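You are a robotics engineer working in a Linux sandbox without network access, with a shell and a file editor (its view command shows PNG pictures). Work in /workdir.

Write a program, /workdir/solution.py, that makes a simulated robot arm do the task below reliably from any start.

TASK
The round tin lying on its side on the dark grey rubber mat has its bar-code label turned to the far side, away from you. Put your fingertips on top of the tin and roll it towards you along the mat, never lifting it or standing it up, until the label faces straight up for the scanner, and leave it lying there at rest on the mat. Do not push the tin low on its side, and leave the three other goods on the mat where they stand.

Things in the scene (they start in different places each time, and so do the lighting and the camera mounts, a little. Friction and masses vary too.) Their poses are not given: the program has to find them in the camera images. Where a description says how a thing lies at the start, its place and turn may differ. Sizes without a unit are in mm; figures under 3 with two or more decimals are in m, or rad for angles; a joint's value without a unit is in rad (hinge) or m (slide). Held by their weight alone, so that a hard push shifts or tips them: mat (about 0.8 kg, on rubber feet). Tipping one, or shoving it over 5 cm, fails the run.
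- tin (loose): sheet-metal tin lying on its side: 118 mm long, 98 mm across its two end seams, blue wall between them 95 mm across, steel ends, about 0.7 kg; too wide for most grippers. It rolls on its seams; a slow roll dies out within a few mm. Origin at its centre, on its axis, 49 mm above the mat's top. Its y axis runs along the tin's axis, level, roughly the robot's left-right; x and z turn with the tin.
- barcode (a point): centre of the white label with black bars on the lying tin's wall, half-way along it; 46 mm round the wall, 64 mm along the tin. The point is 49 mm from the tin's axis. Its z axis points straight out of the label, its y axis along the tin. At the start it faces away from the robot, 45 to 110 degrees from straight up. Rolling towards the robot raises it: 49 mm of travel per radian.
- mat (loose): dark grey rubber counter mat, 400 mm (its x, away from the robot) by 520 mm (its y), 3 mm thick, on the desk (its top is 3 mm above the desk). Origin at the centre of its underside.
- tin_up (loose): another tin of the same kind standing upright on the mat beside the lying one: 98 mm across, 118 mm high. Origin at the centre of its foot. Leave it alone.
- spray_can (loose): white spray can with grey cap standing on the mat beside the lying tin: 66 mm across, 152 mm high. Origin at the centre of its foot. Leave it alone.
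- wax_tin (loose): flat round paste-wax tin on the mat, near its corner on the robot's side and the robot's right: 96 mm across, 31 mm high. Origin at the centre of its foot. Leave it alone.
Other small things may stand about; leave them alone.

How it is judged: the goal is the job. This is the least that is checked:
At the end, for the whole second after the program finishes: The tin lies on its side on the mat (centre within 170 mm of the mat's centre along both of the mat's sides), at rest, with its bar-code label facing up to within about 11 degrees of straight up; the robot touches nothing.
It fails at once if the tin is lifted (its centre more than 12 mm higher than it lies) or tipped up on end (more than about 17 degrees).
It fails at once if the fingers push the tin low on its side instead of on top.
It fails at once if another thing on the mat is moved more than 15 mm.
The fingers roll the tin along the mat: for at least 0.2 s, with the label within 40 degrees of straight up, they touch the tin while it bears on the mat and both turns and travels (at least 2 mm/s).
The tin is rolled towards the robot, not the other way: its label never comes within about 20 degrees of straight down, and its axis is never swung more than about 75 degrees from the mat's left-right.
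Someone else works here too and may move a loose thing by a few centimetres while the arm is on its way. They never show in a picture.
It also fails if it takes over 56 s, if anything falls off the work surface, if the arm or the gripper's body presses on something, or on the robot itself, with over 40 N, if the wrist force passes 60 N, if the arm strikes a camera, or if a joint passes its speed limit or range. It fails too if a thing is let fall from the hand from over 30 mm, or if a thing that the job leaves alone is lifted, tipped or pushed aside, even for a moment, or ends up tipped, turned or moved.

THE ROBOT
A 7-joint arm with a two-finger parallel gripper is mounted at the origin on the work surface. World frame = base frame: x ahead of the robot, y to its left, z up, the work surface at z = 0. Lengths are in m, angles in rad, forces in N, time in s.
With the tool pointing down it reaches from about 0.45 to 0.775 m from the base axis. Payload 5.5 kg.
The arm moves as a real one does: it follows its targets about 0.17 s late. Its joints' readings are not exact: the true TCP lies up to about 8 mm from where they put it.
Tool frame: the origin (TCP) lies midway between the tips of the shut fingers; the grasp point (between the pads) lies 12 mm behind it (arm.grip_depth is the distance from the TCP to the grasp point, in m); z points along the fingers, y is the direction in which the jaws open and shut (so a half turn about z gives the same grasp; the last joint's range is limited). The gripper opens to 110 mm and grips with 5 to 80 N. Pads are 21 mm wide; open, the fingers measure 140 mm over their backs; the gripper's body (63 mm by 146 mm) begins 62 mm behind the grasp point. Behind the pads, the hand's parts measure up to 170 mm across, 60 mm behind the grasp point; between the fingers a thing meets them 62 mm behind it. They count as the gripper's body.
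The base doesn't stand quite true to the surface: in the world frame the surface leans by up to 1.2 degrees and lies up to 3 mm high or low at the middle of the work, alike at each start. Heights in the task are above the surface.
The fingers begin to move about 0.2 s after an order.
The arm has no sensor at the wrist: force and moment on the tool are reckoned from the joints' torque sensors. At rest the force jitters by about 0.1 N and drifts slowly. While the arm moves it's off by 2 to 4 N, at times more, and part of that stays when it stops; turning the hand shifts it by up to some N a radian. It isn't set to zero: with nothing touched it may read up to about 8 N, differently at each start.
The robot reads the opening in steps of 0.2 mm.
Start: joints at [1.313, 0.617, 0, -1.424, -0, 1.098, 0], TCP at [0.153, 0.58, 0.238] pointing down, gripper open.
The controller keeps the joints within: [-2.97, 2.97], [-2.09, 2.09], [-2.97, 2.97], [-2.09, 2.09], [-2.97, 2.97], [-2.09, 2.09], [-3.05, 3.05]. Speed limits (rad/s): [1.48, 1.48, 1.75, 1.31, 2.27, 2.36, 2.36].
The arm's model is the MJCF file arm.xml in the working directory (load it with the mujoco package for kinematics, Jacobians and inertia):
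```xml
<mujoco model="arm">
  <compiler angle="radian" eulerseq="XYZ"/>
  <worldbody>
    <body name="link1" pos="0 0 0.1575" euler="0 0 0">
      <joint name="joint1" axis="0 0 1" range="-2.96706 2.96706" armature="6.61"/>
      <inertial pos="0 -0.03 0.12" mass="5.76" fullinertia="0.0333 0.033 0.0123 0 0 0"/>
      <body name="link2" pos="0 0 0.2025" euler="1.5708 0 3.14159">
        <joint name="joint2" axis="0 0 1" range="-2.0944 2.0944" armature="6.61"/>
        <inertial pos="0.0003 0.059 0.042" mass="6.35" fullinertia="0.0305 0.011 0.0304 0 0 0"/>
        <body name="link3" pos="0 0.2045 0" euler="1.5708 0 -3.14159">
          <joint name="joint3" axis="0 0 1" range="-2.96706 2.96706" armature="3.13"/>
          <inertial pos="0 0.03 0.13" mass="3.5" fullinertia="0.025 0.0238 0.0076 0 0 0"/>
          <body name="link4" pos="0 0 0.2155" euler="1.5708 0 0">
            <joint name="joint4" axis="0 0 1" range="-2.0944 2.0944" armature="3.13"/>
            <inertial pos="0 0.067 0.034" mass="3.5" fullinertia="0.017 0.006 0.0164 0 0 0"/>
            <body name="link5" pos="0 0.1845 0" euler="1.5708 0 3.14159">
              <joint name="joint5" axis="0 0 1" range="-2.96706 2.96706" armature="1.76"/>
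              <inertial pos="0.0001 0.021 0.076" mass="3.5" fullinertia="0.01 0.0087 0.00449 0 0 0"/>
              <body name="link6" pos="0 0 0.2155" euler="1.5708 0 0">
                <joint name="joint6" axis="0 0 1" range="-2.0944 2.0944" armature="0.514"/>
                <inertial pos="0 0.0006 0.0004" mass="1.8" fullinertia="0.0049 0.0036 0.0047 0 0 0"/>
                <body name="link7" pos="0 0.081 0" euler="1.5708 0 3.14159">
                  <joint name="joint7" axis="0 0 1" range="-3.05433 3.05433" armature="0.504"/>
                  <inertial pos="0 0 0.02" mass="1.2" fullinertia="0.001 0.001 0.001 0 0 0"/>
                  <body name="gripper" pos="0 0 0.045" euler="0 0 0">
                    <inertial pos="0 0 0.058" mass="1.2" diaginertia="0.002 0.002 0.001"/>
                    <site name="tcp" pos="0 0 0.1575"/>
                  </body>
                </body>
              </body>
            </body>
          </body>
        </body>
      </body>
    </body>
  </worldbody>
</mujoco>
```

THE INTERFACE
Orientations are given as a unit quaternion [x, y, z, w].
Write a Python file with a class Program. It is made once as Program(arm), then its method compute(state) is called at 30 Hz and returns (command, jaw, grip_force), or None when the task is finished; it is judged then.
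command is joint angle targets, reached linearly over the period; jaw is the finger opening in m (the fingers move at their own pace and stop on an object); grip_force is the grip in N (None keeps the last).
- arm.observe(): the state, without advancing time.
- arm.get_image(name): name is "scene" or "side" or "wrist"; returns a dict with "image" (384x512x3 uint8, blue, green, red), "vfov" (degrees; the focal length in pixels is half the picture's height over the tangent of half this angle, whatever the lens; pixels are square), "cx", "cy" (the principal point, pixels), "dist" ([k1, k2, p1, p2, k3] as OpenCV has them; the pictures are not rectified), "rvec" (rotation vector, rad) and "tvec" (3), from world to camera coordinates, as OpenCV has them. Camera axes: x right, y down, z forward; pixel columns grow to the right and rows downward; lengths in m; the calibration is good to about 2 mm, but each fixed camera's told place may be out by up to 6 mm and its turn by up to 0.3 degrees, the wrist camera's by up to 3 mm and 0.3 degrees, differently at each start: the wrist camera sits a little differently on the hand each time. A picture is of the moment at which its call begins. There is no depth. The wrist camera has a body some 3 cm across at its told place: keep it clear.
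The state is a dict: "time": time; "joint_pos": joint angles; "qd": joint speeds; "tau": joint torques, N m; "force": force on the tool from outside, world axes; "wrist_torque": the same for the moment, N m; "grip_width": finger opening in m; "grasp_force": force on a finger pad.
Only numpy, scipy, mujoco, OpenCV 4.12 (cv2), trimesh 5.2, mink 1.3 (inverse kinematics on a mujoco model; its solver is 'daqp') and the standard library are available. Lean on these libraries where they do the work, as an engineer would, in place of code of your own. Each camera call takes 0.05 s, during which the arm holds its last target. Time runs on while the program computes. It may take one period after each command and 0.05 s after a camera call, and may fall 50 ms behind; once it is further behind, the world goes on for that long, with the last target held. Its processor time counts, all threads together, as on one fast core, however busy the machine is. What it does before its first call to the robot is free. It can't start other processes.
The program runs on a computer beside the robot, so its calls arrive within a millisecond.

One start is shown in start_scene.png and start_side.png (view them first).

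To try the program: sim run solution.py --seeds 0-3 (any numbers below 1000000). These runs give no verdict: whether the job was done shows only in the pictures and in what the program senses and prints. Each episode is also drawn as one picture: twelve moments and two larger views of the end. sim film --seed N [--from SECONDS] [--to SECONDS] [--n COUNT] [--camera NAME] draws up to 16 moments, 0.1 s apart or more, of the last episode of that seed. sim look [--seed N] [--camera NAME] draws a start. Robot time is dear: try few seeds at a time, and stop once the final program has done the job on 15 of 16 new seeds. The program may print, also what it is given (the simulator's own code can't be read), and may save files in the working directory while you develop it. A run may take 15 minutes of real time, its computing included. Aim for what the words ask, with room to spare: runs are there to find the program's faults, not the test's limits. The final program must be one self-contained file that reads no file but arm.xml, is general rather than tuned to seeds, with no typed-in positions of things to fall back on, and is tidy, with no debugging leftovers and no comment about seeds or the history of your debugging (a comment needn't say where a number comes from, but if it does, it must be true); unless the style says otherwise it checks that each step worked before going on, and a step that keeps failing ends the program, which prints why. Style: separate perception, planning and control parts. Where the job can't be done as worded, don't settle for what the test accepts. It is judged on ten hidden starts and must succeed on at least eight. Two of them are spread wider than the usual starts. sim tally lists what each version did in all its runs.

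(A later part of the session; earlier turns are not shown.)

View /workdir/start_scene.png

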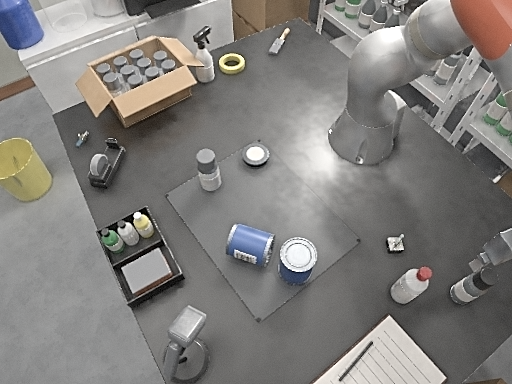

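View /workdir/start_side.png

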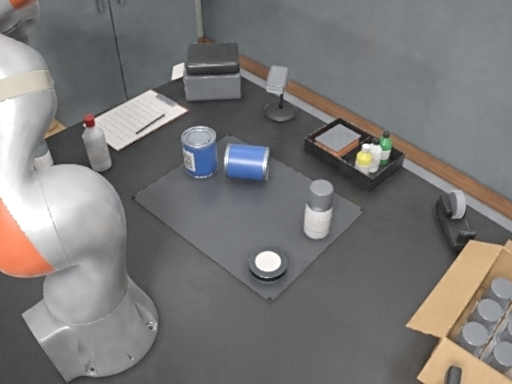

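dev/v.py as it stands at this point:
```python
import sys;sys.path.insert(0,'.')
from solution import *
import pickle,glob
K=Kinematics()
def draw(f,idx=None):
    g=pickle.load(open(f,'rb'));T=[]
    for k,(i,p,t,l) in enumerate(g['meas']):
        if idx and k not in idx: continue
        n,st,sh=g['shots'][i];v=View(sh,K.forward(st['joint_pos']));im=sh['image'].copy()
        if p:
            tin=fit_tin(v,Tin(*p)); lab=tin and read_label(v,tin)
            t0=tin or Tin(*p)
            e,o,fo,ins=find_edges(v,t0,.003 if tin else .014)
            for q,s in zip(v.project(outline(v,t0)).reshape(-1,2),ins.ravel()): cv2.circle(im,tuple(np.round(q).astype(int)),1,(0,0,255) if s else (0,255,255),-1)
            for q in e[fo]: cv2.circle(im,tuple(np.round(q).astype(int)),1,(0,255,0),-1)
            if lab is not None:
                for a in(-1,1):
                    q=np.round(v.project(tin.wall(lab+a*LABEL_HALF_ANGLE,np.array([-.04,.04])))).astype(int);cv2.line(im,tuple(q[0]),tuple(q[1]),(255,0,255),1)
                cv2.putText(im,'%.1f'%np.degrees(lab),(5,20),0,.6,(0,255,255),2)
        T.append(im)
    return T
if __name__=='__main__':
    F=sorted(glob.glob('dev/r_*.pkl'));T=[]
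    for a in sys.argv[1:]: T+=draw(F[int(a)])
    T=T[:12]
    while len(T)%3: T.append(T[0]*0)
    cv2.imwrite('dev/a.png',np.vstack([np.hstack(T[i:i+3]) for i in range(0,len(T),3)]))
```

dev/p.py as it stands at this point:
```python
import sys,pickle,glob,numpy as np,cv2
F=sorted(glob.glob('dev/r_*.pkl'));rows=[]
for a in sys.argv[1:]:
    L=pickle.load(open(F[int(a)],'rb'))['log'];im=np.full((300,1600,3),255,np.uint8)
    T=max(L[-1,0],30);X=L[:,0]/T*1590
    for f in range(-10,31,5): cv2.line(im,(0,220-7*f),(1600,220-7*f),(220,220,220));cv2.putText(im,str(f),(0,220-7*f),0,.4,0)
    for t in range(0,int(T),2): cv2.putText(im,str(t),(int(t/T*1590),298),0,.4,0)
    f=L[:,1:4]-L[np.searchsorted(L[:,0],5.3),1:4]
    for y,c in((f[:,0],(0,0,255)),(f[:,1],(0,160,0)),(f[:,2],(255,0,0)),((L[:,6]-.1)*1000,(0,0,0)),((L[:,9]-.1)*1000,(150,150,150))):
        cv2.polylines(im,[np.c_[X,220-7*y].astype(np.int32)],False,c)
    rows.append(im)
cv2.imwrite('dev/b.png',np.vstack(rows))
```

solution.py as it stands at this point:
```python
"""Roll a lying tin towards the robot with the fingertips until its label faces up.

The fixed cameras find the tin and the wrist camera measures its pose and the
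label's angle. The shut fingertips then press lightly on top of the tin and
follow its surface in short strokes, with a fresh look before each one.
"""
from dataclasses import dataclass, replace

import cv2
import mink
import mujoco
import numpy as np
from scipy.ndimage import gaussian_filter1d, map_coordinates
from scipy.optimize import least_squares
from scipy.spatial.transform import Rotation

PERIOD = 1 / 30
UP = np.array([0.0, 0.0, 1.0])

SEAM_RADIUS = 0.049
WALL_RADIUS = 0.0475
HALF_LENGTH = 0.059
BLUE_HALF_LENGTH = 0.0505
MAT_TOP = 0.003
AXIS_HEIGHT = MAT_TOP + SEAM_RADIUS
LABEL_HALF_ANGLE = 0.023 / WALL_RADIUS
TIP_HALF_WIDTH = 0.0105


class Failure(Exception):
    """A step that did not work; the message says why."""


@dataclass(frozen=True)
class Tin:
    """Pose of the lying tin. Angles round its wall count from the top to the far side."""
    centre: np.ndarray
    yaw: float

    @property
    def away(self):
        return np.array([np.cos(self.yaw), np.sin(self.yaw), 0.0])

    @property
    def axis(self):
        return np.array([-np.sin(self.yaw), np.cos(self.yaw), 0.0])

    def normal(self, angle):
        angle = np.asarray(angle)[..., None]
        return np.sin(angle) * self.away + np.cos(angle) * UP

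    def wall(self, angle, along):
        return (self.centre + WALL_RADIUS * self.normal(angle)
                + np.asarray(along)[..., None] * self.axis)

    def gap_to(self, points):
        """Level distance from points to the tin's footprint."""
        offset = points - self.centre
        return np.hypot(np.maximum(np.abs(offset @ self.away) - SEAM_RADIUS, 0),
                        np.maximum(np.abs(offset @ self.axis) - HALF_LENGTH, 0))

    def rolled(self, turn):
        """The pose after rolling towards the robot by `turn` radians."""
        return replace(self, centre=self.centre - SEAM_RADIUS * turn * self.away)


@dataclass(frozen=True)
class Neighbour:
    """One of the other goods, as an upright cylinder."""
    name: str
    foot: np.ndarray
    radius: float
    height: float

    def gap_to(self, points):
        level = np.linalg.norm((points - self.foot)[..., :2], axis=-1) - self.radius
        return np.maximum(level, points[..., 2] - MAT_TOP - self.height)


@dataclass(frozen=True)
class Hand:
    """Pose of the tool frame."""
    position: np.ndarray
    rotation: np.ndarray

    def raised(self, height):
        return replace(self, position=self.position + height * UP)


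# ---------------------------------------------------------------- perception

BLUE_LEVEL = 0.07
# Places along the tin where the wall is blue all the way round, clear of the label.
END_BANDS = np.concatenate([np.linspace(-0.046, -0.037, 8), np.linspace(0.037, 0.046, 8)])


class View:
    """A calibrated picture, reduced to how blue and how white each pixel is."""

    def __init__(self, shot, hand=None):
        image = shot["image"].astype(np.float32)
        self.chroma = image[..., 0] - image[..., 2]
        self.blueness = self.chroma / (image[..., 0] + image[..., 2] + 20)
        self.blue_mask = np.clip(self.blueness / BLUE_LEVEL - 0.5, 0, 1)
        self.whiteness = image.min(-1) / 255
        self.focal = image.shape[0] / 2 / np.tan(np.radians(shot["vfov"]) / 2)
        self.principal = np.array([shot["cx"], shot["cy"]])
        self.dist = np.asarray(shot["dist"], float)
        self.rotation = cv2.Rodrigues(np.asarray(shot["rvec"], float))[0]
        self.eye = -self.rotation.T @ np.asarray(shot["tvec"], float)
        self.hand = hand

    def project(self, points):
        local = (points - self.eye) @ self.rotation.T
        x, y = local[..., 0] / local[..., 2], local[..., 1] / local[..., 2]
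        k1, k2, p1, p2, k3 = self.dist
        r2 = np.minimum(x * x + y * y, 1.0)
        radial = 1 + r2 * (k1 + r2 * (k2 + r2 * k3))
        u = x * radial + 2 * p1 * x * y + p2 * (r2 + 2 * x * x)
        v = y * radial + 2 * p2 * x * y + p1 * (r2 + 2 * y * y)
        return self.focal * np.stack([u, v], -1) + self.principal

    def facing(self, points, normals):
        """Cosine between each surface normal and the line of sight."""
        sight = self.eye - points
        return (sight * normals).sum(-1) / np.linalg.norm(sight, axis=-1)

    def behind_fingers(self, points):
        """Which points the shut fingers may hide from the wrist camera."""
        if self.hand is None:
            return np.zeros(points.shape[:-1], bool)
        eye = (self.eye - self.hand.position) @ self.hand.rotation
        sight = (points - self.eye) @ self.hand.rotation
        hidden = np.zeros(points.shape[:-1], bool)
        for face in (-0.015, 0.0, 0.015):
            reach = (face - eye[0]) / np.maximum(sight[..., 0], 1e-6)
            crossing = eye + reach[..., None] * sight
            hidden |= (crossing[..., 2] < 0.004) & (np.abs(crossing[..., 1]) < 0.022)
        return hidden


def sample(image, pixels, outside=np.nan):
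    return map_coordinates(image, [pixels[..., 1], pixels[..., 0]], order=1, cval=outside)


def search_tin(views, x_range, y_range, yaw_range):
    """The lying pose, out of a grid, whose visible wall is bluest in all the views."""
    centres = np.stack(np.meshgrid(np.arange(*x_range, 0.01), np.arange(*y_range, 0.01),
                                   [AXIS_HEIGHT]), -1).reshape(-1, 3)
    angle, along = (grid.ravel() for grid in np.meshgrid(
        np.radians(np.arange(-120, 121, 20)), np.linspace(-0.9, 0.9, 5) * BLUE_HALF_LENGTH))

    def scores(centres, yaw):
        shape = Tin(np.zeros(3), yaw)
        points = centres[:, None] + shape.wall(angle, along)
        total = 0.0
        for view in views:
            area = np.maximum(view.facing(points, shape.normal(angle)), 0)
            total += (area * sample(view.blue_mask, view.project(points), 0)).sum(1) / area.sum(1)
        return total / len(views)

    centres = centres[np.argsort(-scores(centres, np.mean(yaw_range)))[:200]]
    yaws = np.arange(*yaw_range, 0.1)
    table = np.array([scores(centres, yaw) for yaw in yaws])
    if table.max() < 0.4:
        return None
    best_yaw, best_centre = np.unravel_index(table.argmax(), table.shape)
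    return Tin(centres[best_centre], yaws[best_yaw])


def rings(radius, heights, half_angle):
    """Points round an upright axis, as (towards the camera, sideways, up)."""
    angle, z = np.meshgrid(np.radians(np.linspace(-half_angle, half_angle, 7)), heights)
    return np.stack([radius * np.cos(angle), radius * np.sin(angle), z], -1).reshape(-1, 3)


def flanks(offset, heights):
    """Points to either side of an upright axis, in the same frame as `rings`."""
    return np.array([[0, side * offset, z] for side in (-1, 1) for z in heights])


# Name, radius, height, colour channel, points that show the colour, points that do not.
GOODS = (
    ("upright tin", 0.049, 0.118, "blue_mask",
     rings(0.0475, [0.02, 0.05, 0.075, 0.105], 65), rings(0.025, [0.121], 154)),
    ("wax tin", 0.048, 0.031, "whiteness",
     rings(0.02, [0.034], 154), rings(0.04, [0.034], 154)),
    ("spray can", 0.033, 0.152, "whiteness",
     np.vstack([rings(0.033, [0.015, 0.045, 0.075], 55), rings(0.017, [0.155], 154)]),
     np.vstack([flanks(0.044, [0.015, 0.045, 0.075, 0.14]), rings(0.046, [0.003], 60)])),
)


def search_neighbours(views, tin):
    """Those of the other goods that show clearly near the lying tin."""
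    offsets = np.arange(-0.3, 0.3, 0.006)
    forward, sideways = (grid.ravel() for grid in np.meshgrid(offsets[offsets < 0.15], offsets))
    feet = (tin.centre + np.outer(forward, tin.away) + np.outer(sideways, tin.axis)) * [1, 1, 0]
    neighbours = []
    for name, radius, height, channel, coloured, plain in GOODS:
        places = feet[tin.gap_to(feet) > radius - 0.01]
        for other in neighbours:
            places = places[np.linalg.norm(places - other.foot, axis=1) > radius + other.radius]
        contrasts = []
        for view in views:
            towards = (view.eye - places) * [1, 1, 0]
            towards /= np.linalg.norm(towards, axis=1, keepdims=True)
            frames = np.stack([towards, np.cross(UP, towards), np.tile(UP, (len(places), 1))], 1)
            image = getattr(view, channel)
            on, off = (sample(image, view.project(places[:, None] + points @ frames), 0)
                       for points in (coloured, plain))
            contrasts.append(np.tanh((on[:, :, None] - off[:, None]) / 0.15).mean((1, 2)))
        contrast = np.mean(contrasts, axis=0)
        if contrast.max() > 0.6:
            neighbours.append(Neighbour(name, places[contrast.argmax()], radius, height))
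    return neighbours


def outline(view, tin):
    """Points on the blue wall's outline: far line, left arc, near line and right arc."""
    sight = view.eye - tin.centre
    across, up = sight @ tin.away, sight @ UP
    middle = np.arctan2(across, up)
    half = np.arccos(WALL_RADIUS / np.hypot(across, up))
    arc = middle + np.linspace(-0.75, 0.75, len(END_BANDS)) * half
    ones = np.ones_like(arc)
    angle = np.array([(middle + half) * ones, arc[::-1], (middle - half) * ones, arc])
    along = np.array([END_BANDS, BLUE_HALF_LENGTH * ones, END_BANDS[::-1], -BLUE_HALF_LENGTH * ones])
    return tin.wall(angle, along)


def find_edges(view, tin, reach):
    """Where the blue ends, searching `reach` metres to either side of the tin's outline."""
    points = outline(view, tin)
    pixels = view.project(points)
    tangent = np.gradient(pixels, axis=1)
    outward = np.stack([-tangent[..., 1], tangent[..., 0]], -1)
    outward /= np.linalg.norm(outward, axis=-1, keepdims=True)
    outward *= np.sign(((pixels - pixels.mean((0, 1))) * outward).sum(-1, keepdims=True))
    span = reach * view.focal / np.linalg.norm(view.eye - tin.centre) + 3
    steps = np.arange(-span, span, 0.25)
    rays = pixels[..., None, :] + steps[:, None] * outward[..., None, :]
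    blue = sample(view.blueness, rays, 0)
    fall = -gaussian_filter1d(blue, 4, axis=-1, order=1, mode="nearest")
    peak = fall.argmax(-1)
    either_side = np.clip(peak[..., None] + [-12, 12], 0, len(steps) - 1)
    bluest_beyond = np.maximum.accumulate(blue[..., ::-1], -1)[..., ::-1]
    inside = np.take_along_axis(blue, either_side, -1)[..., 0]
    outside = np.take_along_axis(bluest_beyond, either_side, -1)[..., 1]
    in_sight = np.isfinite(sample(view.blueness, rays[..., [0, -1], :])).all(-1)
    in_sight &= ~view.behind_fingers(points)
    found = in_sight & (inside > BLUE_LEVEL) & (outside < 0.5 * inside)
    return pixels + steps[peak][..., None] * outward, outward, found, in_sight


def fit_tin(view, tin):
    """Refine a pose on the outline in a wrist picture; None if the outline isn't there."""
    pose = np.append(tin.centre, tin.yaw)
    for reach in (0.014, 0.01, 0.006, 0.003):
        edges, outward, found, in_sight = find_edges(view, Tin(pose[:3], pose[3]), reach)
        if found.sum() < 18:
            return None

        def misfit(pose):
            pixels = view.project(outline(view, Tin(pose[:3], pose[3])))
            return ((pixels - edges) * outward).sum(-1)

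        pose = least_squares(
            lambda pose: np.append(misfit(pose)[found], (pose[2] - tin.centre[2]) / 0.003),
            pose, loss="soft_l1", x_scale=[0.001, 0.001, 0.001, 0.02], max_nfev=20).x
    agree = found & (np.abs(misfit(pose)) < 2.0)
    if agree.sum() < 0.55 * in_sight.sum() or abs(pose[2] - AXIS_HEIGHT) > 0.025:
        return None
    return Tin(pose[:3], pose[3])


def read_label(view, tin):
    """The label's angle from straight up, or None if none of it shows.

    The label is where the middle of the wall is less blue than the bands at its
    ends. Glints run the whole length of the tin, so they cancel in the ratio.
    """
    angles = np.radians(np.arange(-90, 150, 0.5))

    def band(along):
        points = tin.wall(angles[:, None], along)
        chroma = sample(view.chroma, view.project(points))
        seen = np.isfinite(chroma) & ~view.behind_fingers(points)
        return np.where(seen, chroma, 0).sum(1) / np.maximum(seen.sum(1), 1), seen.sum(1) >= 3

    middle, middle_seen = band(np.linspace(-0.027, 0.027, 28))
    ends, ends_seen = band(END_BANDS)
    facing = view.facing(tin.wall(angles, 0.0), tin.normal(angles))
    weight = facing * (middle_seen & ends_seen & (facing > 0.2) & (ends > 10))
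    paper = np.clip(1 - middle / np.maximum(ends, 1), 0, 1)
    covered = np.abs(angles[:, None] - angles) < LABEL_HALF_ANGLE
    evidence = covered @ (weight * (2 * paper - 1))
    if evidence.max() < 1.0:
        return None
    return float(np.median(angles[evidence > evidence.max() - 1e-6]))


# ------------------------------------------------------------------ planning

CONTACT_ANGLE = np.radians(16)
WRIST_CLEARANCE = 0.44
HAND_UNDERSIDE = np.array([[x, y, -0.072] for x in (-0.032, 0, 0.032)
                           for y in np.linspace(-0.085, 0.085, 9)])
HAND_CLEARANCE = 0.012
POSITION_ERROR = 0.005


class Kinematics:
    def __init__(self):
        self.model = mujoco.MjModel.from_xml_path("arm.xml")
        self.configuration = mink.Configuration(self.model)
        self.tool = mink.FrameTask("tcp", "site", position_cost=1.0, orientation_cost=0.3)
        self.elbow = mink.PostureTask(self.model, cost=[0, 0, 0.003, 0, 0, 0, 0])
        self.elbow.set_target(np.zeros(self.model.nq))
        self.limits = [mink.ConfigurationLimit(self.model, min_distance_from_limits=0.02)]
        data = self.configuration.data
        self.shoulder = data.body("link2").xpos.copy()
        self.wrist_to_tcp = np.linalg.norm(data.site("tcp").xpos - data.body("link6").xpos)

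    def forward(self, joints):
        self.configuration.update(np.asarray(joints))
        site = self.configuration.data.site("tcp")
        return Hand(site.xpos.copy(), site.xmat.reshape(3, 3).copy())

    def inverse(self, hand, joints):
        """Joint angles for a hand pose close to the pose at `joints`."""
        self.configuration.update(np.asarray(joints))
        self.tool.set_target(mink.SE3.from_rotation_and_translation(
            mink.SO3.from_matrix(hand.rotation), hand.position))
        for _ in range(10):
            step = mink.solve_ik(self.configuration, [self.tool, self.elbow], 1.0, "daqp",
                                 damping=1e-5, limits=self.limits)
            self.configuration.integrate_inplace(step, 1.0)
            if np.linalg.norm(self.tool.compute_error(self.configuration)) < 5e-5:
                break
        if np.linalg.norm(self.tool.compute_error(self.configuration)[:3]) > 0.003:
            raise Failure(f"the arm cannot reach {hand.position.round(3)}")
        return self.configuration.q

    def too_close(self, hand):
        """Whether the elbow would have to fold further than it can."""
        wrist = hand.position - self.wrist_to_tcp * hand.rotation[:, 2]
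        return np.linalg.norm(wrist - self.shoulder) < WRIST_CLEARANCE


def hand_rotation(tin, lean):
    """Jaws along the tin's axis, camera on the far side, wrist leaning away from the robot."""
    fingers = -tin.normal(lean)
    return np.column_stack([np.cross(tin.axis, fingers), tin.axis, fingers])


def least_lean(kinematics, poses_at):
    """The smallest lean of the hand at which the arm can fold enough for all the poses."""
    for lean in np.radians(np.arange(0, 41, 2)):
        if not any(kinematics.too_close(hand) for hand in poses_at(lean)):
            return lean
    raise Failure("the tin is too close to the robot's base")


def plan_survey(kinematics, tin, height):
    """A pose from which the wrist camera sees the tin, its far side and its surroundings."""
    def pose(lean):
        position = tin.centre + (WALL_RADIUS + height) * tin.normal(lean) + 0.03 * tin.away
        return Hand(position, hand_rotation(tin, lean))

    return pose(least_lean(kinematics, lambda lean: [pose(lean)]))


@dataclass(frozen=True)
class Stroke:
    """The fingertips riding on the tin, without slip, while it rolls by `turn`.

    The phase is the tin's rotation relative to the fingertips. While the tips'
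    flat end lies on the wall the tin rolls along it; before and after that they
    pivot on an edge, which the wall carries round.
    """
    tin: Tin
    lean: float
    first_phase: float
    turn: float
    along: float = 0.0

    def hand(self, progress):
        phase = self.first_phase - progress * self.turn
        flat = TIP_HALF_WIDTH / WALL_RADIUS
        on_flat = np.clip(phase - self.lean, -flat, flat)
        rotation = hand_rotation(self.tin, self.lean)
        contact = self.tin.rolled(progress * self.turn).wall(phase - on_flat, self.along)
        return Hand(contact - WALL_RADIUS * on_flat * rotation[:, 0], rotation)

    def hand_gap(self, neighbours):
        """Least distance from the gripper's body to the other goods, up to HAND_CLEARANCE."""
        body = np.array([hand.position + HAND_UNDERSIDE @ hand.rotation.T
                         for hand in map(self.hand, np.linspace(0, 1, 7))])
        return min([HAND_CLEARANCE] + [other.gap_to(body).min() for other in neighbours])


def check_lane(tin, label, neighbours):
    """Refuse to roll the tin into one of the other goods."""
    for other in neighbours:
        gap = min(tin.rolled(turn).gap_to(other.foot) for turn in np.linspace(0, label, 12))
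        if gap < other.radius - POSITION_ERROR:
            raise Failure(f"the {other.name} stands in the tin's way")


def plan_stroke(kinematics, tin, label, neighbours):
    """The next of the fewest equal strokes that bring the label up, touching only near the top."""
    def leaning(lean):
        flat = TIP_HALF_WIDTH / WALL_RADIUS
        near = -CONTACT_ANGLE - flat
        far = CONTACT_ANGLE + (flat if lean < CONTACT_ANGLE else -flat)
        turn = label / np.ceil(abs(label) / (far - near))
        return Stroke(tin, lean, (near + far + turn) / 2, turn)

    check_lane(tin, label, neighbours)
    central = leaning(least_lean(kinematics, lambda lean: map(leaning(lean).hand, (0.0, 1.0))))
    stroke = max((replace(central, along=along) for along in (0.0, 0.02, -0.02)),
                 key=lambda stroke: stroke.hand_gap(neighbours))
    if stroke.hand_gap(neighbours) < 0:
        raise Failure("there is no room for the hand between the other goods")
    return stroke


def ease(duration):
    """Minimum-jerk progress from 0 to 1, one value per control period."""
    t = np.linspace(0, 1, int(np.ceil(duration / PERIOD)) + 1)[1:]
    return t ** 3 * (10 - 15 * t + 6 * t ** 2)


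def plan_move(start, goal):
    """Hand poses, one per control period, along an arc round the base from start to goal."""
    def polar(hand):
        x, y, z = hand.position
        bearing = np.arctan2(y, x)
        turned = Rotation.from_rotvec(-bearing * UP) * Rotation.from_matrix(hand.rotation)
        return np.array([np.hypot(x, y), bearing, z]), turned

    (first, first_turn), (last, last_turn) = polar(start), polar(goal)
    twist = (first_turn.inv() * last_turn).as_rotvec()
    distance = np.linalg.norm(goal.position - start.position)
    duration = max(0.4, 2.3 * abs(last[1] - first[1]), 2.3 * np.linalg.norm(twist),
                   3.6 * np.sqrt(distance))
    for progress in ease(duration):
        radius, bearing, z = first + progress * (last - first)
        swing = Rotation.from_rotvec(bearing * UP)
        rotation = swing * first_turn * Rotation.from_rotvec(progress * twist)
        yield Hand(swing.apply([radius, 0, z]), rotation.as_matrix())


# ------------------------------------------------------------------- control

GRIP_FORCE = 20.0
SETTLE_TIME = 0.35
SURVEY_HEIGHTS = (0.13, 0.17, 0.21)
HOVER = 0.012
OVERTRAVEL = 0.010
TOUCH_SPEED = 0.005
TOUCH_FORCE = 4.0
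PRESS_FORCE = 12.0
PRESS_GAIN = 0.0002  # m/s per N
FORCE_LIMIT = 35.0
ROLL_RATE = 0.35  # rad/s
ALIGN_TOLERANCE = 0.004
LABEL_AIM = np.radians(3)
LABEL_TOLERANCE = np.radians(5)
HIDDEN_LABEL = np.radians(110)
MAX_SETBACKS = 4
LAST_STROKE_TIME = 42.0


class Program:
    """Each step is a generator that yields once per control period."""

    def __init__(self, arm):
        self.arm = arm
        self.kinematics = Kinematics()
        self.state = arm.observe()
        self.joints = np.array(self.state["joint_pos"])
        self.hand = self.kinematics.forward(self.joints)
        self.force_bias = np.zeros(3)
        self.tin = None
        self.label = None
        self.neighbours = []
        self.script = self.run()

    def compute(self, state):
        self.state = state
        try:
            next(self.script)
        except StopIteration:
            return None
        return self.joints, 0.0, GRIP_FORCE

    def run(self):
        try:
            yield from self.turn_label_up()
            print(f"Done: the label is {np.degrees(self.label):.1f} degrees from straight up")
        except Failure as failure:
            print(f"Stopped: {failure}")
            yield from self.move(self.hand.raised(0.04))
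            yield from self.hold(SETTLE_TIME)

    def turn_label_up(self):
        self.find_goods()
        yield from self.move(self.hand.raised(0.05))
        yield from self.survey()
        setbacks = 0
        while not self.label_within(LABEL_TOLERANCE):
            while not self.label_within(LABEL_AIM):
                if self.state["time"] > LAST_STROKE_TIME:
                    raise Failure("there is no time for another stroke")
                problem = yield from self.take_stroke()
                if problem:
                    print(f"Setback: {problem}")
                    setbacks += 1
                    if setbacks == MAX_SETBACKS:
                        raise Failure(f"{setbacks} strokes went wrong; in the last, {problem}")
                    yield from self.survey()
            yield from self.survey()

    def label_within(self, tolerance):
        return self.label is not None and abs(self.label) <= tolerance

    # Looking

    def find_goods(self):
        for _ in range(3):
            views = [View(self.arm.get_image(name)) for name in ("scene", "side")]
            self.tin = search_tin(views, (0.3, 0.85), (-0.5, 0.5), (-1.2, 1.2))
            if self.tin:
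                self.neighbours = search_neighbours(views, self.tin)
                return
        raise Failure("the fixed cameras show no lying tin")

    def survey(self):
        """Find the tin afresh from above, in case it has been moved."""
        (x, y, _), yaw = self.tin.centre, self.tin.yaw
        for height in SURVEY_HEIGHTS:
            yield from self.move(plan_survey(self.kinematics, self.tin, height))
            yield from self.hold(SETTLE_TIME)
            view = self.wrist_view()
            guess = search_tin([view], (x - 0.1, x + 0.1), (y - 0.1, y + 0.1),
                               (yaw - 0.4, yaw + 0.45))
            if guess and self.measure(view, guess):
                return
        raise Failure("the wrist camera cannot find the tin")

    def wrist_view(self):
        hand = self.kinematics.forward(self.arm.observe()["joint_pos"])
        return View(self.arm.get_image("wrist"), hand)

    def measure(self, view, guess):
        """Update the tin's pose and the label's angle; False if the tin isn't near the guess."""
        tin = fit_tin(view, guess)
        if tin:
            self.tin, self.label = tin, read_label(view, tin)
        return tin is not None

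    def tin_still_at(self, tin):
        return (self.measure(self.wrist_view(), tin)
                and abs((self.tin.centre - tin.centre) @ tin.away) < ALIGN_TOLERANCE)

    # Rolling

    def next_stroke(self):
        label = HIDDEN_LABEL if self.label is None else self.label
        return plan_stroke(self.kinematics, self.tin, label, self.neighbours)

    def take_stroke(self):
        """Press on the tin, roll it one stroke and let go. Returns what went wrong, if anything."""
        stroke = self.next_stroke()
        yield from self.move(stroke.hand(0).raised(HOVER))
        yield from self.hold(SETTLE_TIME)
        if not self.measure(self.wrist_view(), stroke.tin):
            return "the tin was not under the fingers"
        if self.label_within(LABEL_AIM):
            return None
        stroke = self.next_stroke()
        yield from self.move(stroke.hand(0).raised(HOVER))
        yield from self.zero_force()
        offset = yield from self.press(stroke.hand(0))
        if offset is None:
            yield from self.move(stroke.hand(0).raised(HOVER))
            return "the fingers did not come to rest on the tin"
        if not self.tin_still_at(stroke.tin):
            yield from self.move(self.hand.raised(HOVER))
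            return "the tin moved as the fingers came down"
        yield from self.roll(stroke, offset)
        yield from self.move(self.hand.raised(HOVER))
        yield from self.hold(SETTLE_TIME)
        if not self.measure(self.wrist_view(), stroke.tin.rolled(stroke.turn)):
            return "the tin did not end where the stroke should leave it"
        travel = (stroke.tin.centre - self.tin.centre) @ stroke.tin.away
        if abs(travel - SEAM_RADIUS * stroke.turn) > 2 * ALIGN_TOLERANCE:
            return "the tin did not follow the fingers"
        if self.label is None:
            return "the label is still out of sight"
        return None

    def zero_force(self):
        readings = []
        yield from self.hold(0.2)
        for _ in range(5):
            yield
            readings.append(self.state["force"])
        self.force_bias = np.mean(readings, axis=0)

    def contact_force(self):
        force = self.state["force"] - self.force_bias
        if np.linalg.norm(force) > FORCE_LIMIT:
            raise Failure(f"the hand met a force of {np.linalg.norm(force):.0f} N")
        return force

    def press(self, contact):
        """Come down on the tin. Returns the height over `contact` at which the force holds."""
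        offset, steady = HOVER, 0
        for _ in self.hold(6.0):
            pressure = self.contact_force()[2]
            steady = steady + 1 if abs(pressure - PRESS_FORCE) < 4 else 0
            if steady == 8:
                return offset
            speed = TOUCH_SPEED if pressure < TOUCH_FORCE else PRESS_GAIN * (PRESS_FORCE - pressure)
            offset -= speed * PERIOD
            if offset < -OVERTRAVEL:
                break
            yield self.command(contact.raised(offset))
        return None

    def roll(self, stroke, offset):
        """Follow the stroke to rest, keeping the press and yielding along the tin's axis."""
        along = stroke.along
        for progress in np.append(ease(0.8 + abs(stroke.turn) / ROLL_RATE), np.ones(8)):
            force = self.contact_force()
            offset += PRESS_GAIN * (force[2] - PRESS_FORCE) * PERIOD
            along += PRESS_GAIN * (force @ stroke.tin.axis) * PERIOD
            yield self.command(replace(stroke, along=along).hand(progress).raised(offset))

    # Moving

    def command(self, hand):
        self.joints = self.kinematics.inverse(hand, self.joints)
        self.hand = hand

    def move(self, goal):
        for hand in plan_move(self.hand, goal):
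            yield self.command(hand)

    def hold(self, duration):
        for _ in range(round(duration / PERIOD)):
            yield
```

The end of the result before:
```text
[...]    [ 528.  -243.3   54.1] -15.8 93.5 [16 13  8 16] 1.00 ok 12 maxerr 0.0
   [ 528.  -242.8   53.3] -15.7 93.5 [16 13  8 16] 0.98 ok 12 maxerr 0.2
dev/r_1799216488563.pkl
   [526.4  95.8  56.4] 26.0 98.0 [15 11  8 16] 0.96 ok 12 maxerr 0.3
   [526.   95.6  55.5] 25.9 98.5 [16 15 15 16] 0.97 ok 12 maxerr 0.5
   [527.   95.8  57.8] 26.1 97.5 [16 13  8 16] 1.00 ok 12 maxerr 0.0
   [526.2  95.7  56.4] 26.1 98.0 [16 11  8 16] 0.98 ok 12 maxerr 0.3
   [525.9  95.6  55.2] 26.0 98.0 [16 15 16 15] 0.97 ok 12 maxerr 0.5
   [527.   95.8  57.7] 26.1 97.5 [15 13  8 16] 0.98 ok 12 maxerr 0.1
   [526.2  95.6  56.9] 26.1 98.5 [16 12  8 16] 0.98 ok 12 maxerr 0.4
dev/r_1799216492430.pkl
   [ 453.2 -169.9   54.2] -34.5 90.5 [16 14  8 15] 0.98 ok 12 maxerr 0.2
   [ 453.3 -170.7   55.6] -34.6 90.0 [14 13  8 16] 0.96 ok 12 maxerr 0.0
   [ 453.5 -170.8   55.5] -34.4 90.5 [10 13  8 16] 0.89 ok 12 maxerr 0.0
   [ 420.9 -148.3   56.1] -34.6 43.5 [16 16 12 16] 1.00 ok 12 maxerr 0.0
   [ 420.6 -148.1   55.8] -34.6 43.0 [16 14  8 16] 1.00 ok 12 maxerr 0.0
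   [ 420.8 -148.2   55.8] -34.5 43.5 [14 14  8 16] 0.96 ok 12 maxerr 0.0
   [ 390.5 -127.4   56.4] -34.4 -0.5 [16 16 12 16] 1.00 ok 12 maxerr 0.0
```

```bash
cd /workdir; cat solution.py dev/tail.py > dev/run.py; sim run dev/run.py --seeds 3,7,8,11,12 | grep -v drawn; python dev/p.py -5 -4 -3 -2 -1
```

View /workdir/dev/b.png

```text
seed 3: ran (27.64 s, 0.24 s of it while the program computed)
  peaks (forces smoothed over 0.04 s; joint_speed as a share of its limit): {'wrist_N': 16.94, 'joint_speed': 0.55}
  printed:
      t=5.5 [ 527.8 -242.8   53.3] -15.8 93.5 coarse [ 520. -240.   52.] -17 nb 3
      t=7.2 [ 527.9 -243.1   54.1] -15.8 94.0 
      t=11.1 [ 527.9 -243.3   53.7] -15.9 94.5 
      stroke lean 0 turn 47.0 along 0.00 off -2.2
      t=15.3 [ 489.3 -232.7   54.2] -16.1 46.0 
      t=16.4 [ 489.  -232.3   54.4] -15.8 46.0 
      t=20.4 [ 489.4 -232.5   54.3] -15.7 46.0 
      stroke lean 0 turn 46.0 along 0.00 off -2.1
      t=24.5 [ 451.2 -222.    54.4] -16.0 -1.0 
      t=26.2 [ 450.7 -221.1   53.9] -15.8 -0.5 
    Done: the label is -0.5 degrees from straight up
    /workdir/dev/r_1799216597568.pkl
seed 7: ran (26.06 s, 0.16 s of it while the program computed)
  peaks (forces smoothed over 0.04 s; joint_speed as a share of its limit): {'wrist_N': 16.81, 'joint_speed': 0.49}
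  printed:
      t=4.3 [526.4  95.8  56.4] 26.0 98.0 coarse [520. 100.  52.] 23 nb 2
      t=5.9 [527.   95.8  57.8] 26.0 97.5 
      t=9.6 [527.3  96.   57.5] 26.1 98.0 
      stroke lean 0 turn 48.8 along 0.00 off -1.0
      t=13.9 [489.6  77.5  57.5] 25.9 48.0 
      t=15.0 [489.3  77.5  57.6] 26.2 47.5 
      t=18.7 [489.6  77.6  57.5] 26.2 48.0 
      stroke lean 2 turn 47.5 along 0.00 off -0.9
      t=22.9 [453.   59.6  57.6] 25.9 -0.5 
      t=24.6 [452.2  59.5  56.4] 26.0 -0.5 
    Done: the label is -0.5 degrees from straight up
    /workdir/dev/r_1799216601005.pkl
seed 8: ran (17.12 s, 0.34 s of it while the program computed)
  peaks (forces smoothed over 0.04 s; joint_speed as a share of its limit): {'wrist_N': 13.47, 'joint_speed': 0.41}
  printed:
      t=4.2 [535.6 276.8  59.2] 26.4 52.5 coarse [530. 270.  52.] 17 nb 2
      t=5.8 [535.9 276.8  60.8] 26.2 52.5 
      t=9.5 [536.3 276.9  60.7] 26.3 52.5 
      stroke lean 0 turn 52.5 along 0.00 off -0.7
      t=14.0 [496.  256.6  60.9] 26.1 -1.0 
      t=15.7 [494.8 256.1  58.9] 26.4 -1.0 
    Done: the label is -1.0 degrees from straight up
    /workdir/dev/r_1799216587083.pkl
seed 11: ran (27.23 s, 0.2 s of it while the program computed)
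  peaks (forces smoothed over 0.04 s; joint_speed as a share of its limit): {'wrist_N': 17.9, 'joint_speed': 0.54}
  printed:
      t=5.0 [475.5 -90.7  51.4] -14.8 109.5 coarse [470. -90.  52.] -17 nb 3
      t=6.6 [475.8 -90.7  53.5] -14.8 108.0 
      t=10.2 [476.2 -90.8  53.4] -14.8 108.5 
      stroke lean 6 turn 54.0 along 0.00 off 1.7
      t=14.8 [431.5 -79.1  54.1] -15.0 52.5 
      t=15.9 [430.9 -79.   54.4] -14.5 52.5 
      t=19.6 [431.  -79.   54.2] -14.4 52.5 
      stroke lean 14 turn 52.5 along 0.00 off 1.4
      t=24.1 [387.7 -67.5  54.6] -14.9 -0.5 
      t=25.8 [386.7 -67.3  52. ] -14.8 -0.5 
    Done: the label is -0.5 degrees from straight up
    /workdir/dev/r_1799216603149.pkl
seed 12: ran (27.37 s, 0.34 s of it while the program computed)
  peaks (forces smoothed over 0.04 s; joint_speed as a share of its limit): {'wrist_N': 18.69, 'joint_speed': 0.48}
  printed:
      t=4.5 [588.3 132.5  58. ] -37.0 106.0 coarse [580. 140.  52.] -40 nb 3
      t=6.1 [588.4 131.8  59.4] -36.9 105.0 
      t=10.1 [588.6 131.7  59.2] -36.8 105.5 
      stroke lean 0 turn 52.5 along 0.00 off -2.5
      t=14.6 [552.6 158.9  60.1] -37.3 51.0 
      t=15.8 [552.3 159.   60.1] -36.8 51.0 
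      t=19.8 [552.5 158.9  59.7] -36.7 51.5 
      stroke lean 0 turn 51.0 along 0.00 off -2.6
      t=24.2 [517.5 185.4  60.8] -37.1 -0.5 
      t=25.9 [517.2 186.2  59.2] -37.1 0.0 
    Done: the label is 0.0 degrees from straight up
    /workdir/dev/r_1799216624798.pkl
5 run
```

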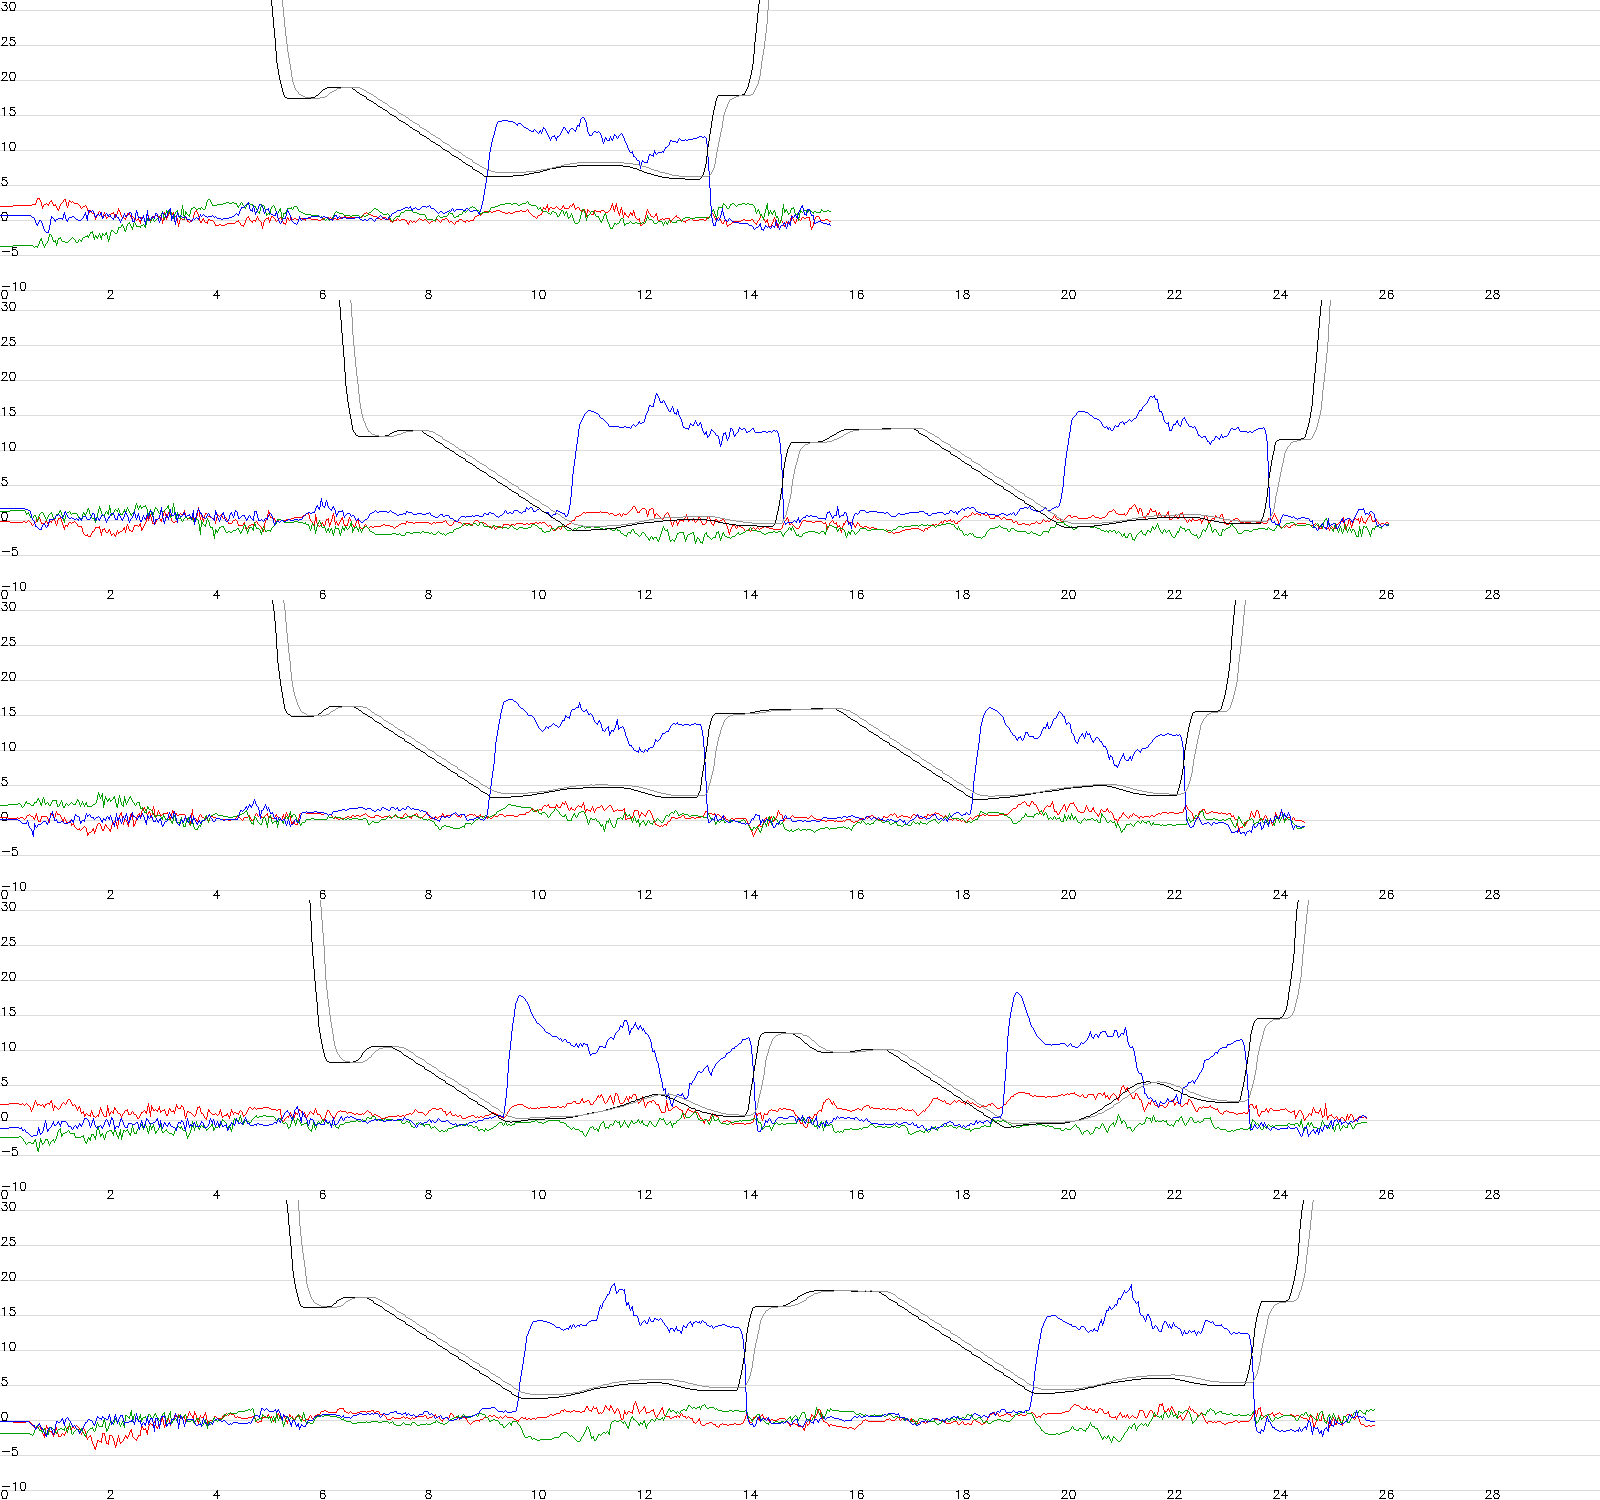

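```bash
cd /workdir; python - <<'E'
s=open('solution.py').read()
def rep(a,b):
    global s
    assert s.count(a)==1,a
    s=s.replace(a,b)
rep("ROLL_RATE = 0.35","ROLL_RATE = 0.25")
rep('''    if agree.sum() < 0.55 * in_sight.sum() or abs(pose[2] - AXIS_HEIGHT) > 0.025:
''','''    on_lines = agree[::2].sum()
    if agree.sum() < 0.6 * in_sight.sum() or on_lines < 8 or abs(pose[2] - AXIS_HEIGHT) > 0.025:
''')
rep('''np.linspace(0, 1, 7))])
''','''np.linspace(0, 1, 7))])
        body[..., 2] -= self.tin.centre[2] - AXIS_HEIGHT  # to heights over the leaning surface
''')
open('solution.py','w').write(s)
E
cat > dev/rob2.py <<'E'
import sys;sys.path.insert(0,'.')
from solution import *
import pickle,glob
K=Kinematics();rng=np.random.default_rng(0);ok=bad=rej=0
for f in sorted(glob.glob('dev/r_*.pkl'))[-5:]:
    g=pickle.load(open(f,'rb'))
    for i,p,t,l in g['meas']:
        n,st,sh=g['shots'][i];v=View(sh,K.forward(st['joint_pos']));t0=fit_tin(v,Tin(*p))
        for _ in range(20):
            r=fit_tin(v,Tin(t0.centre+rng.uniform(-1,1,3)*[.04,.04,.003],t0.yaw+rng.uniform(-.3,.3)))
            if r is None: rej+=1
            elif np.linalg.norm(r.centre-t0.centre)<.002: ok+=1
            else: bad+=1;print((r.centre-t0.centre)*1e3,np.degrees(r.yaw-t0.yaw))
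print(ok,rej,bad)
E
python dev/rob2.py
cat > dev/inj1.py <<'E'
_Q=Program
class Program(_Q):
    n=0
    def find_goods(s):
        super().find_goods(); s.tin=Tin(s.tin.centre+[.04,.03,0],s.tin.yaw+.2)
    def survey(s):
        yield from super().survey()
        s.n+=1
        if s.n==1: s.tin=Tin(s.tin.centre+[-.03,.015,0],s.tin.yaw)
E
echo 'WRIST_CLEARANCE=0.51' > dev/inj2.py
for k in 1 2; do cat solution.py dev/tail.py dev/inj$k.py > dev/run$k.py; done
sim run dev/run1.py --seeds 2; sim run dev/run2.py --seeds 11;  python dev/p.py -2 -1; python dev/v.py -1
```

View /workdir/dev/b.png

View /workdir/dev/a.png

```text
[ 0.79919464 -0.42613292  2.84747622] -0.4335599556434034
229 510 1
seed 2: ran (29.63 s, 0.17 s of it while the program computed)
  peaks (forces smoothed over 0.04 s; joint_speed as a share of its limit): {'wrist_N': 17.35, 'joint_speed': 0.54}
  printed:
      t=4.7 [ 541.5 -113.    52.6] -2.8 63.5 coarse [ 540. -100.   52.] -6 nb 3
      t=6.5 None False 
    Setback: the tin was not under the fingers
      t=8.2 [ 542.  -113.    51.9] -3.3 63.5 
      t=9.8 [ 542.1 -112.8   53.4] -3.1 63.5 
      t=13.6 [ 542.3 -112.7   53.3] -3.1 64.0 
      stroke lean 0 turn 31.8 along 0.00 off 0.7
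      t=17.6 [ 515.2 -111.8   53.8] -3.1 32.0 
      t=18.6 [ 515.4 -111.4   53.6] -3.5 31.5 
      t=22.4 [ 515.1 -111.5   53.3] -3.1 32.0 
      stroke lean 0 turn 31.5 along 0.00 off 0.7
      t=26.5 [ 488.4 -110.4   53.8] -3.3 0.0 
      t=28.2 [ 487.9 -110.    52.3] -3.2 0.0 
    Done: the label is 0.0 degrees from straight up
    /workdir/dev/r_1799216732580.pkl
seed 2 drawn, picture: /workdir/pics/film_23_2.png
1 run
seed 11: ran (43.07 s, 0.2 s of it while the program computed)
  peaks (forces smoothed over 0.04 s; joint_speed as a share of its limit): {'wrist_N': 18.39, 'joint_speed': 0.54}
  printed:
      t=5.0 [475.5 -90.7  51.4] -14.8 109.5 coarse [470. -90.  52.] -17 nb 3
      t=6.6 [475.9 -90.7  54.1] -14.7 108.0 
      t=10.4 [476.  -90.8  53.9] -14.8 109.0 
      stroke lean 16 turn 27.0 along 0.00 off 1.0
      t=14.1 [453.7 -84.9  54.2] -14.8 80.0 
      t=15.1 [453.6 -85.   54.5] -14.7 79.5 
      t=18.9 [453.9 -85.   54.3] -14.6 80.0 
      stroke lean 20 turn 26.5 along 0.00 off 0.5
      t=22.6 [431.8 -79.1  54.6] -14.8 53.0 
      t=23.6 [431.4 -79.1  54.8] -14.5 53.0 
      t=27.5 [431.4 -79.1  54.7] -14.4 53.0 
      stroke lean 24 turn 26.5 along 0.00 off 0.4
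      t=31.2 [409.8 -73.4  54.9] -14.7 26.5 
      t=32.2 [409.5 -73.5  55.2] -13.9 26.5 
      t=36.2 [409.5 -73.4  55.2] -13.9 26.5 
      stroke lean 30 turn 26.5 along 0.00 off -0.1
      t=39.9 [387.6 -67.5  55.4] -14.5 -0.5 
      t=41.6 [386.2 -67.2  52.2] -14.7 -0.5 
    Done: the label is -0.5 degrees from straight up
    /workdir/dev/r_1799216802722.pkl
seed 11 drawn, picture: /workdir/pics/film_24_11.png
1 run
/workdir/solution.py:224: RuntimeWarning: invalid value encountered in arccos
  half = np.arccos(WALL_RADIUS / np.hypot(across, up))
```

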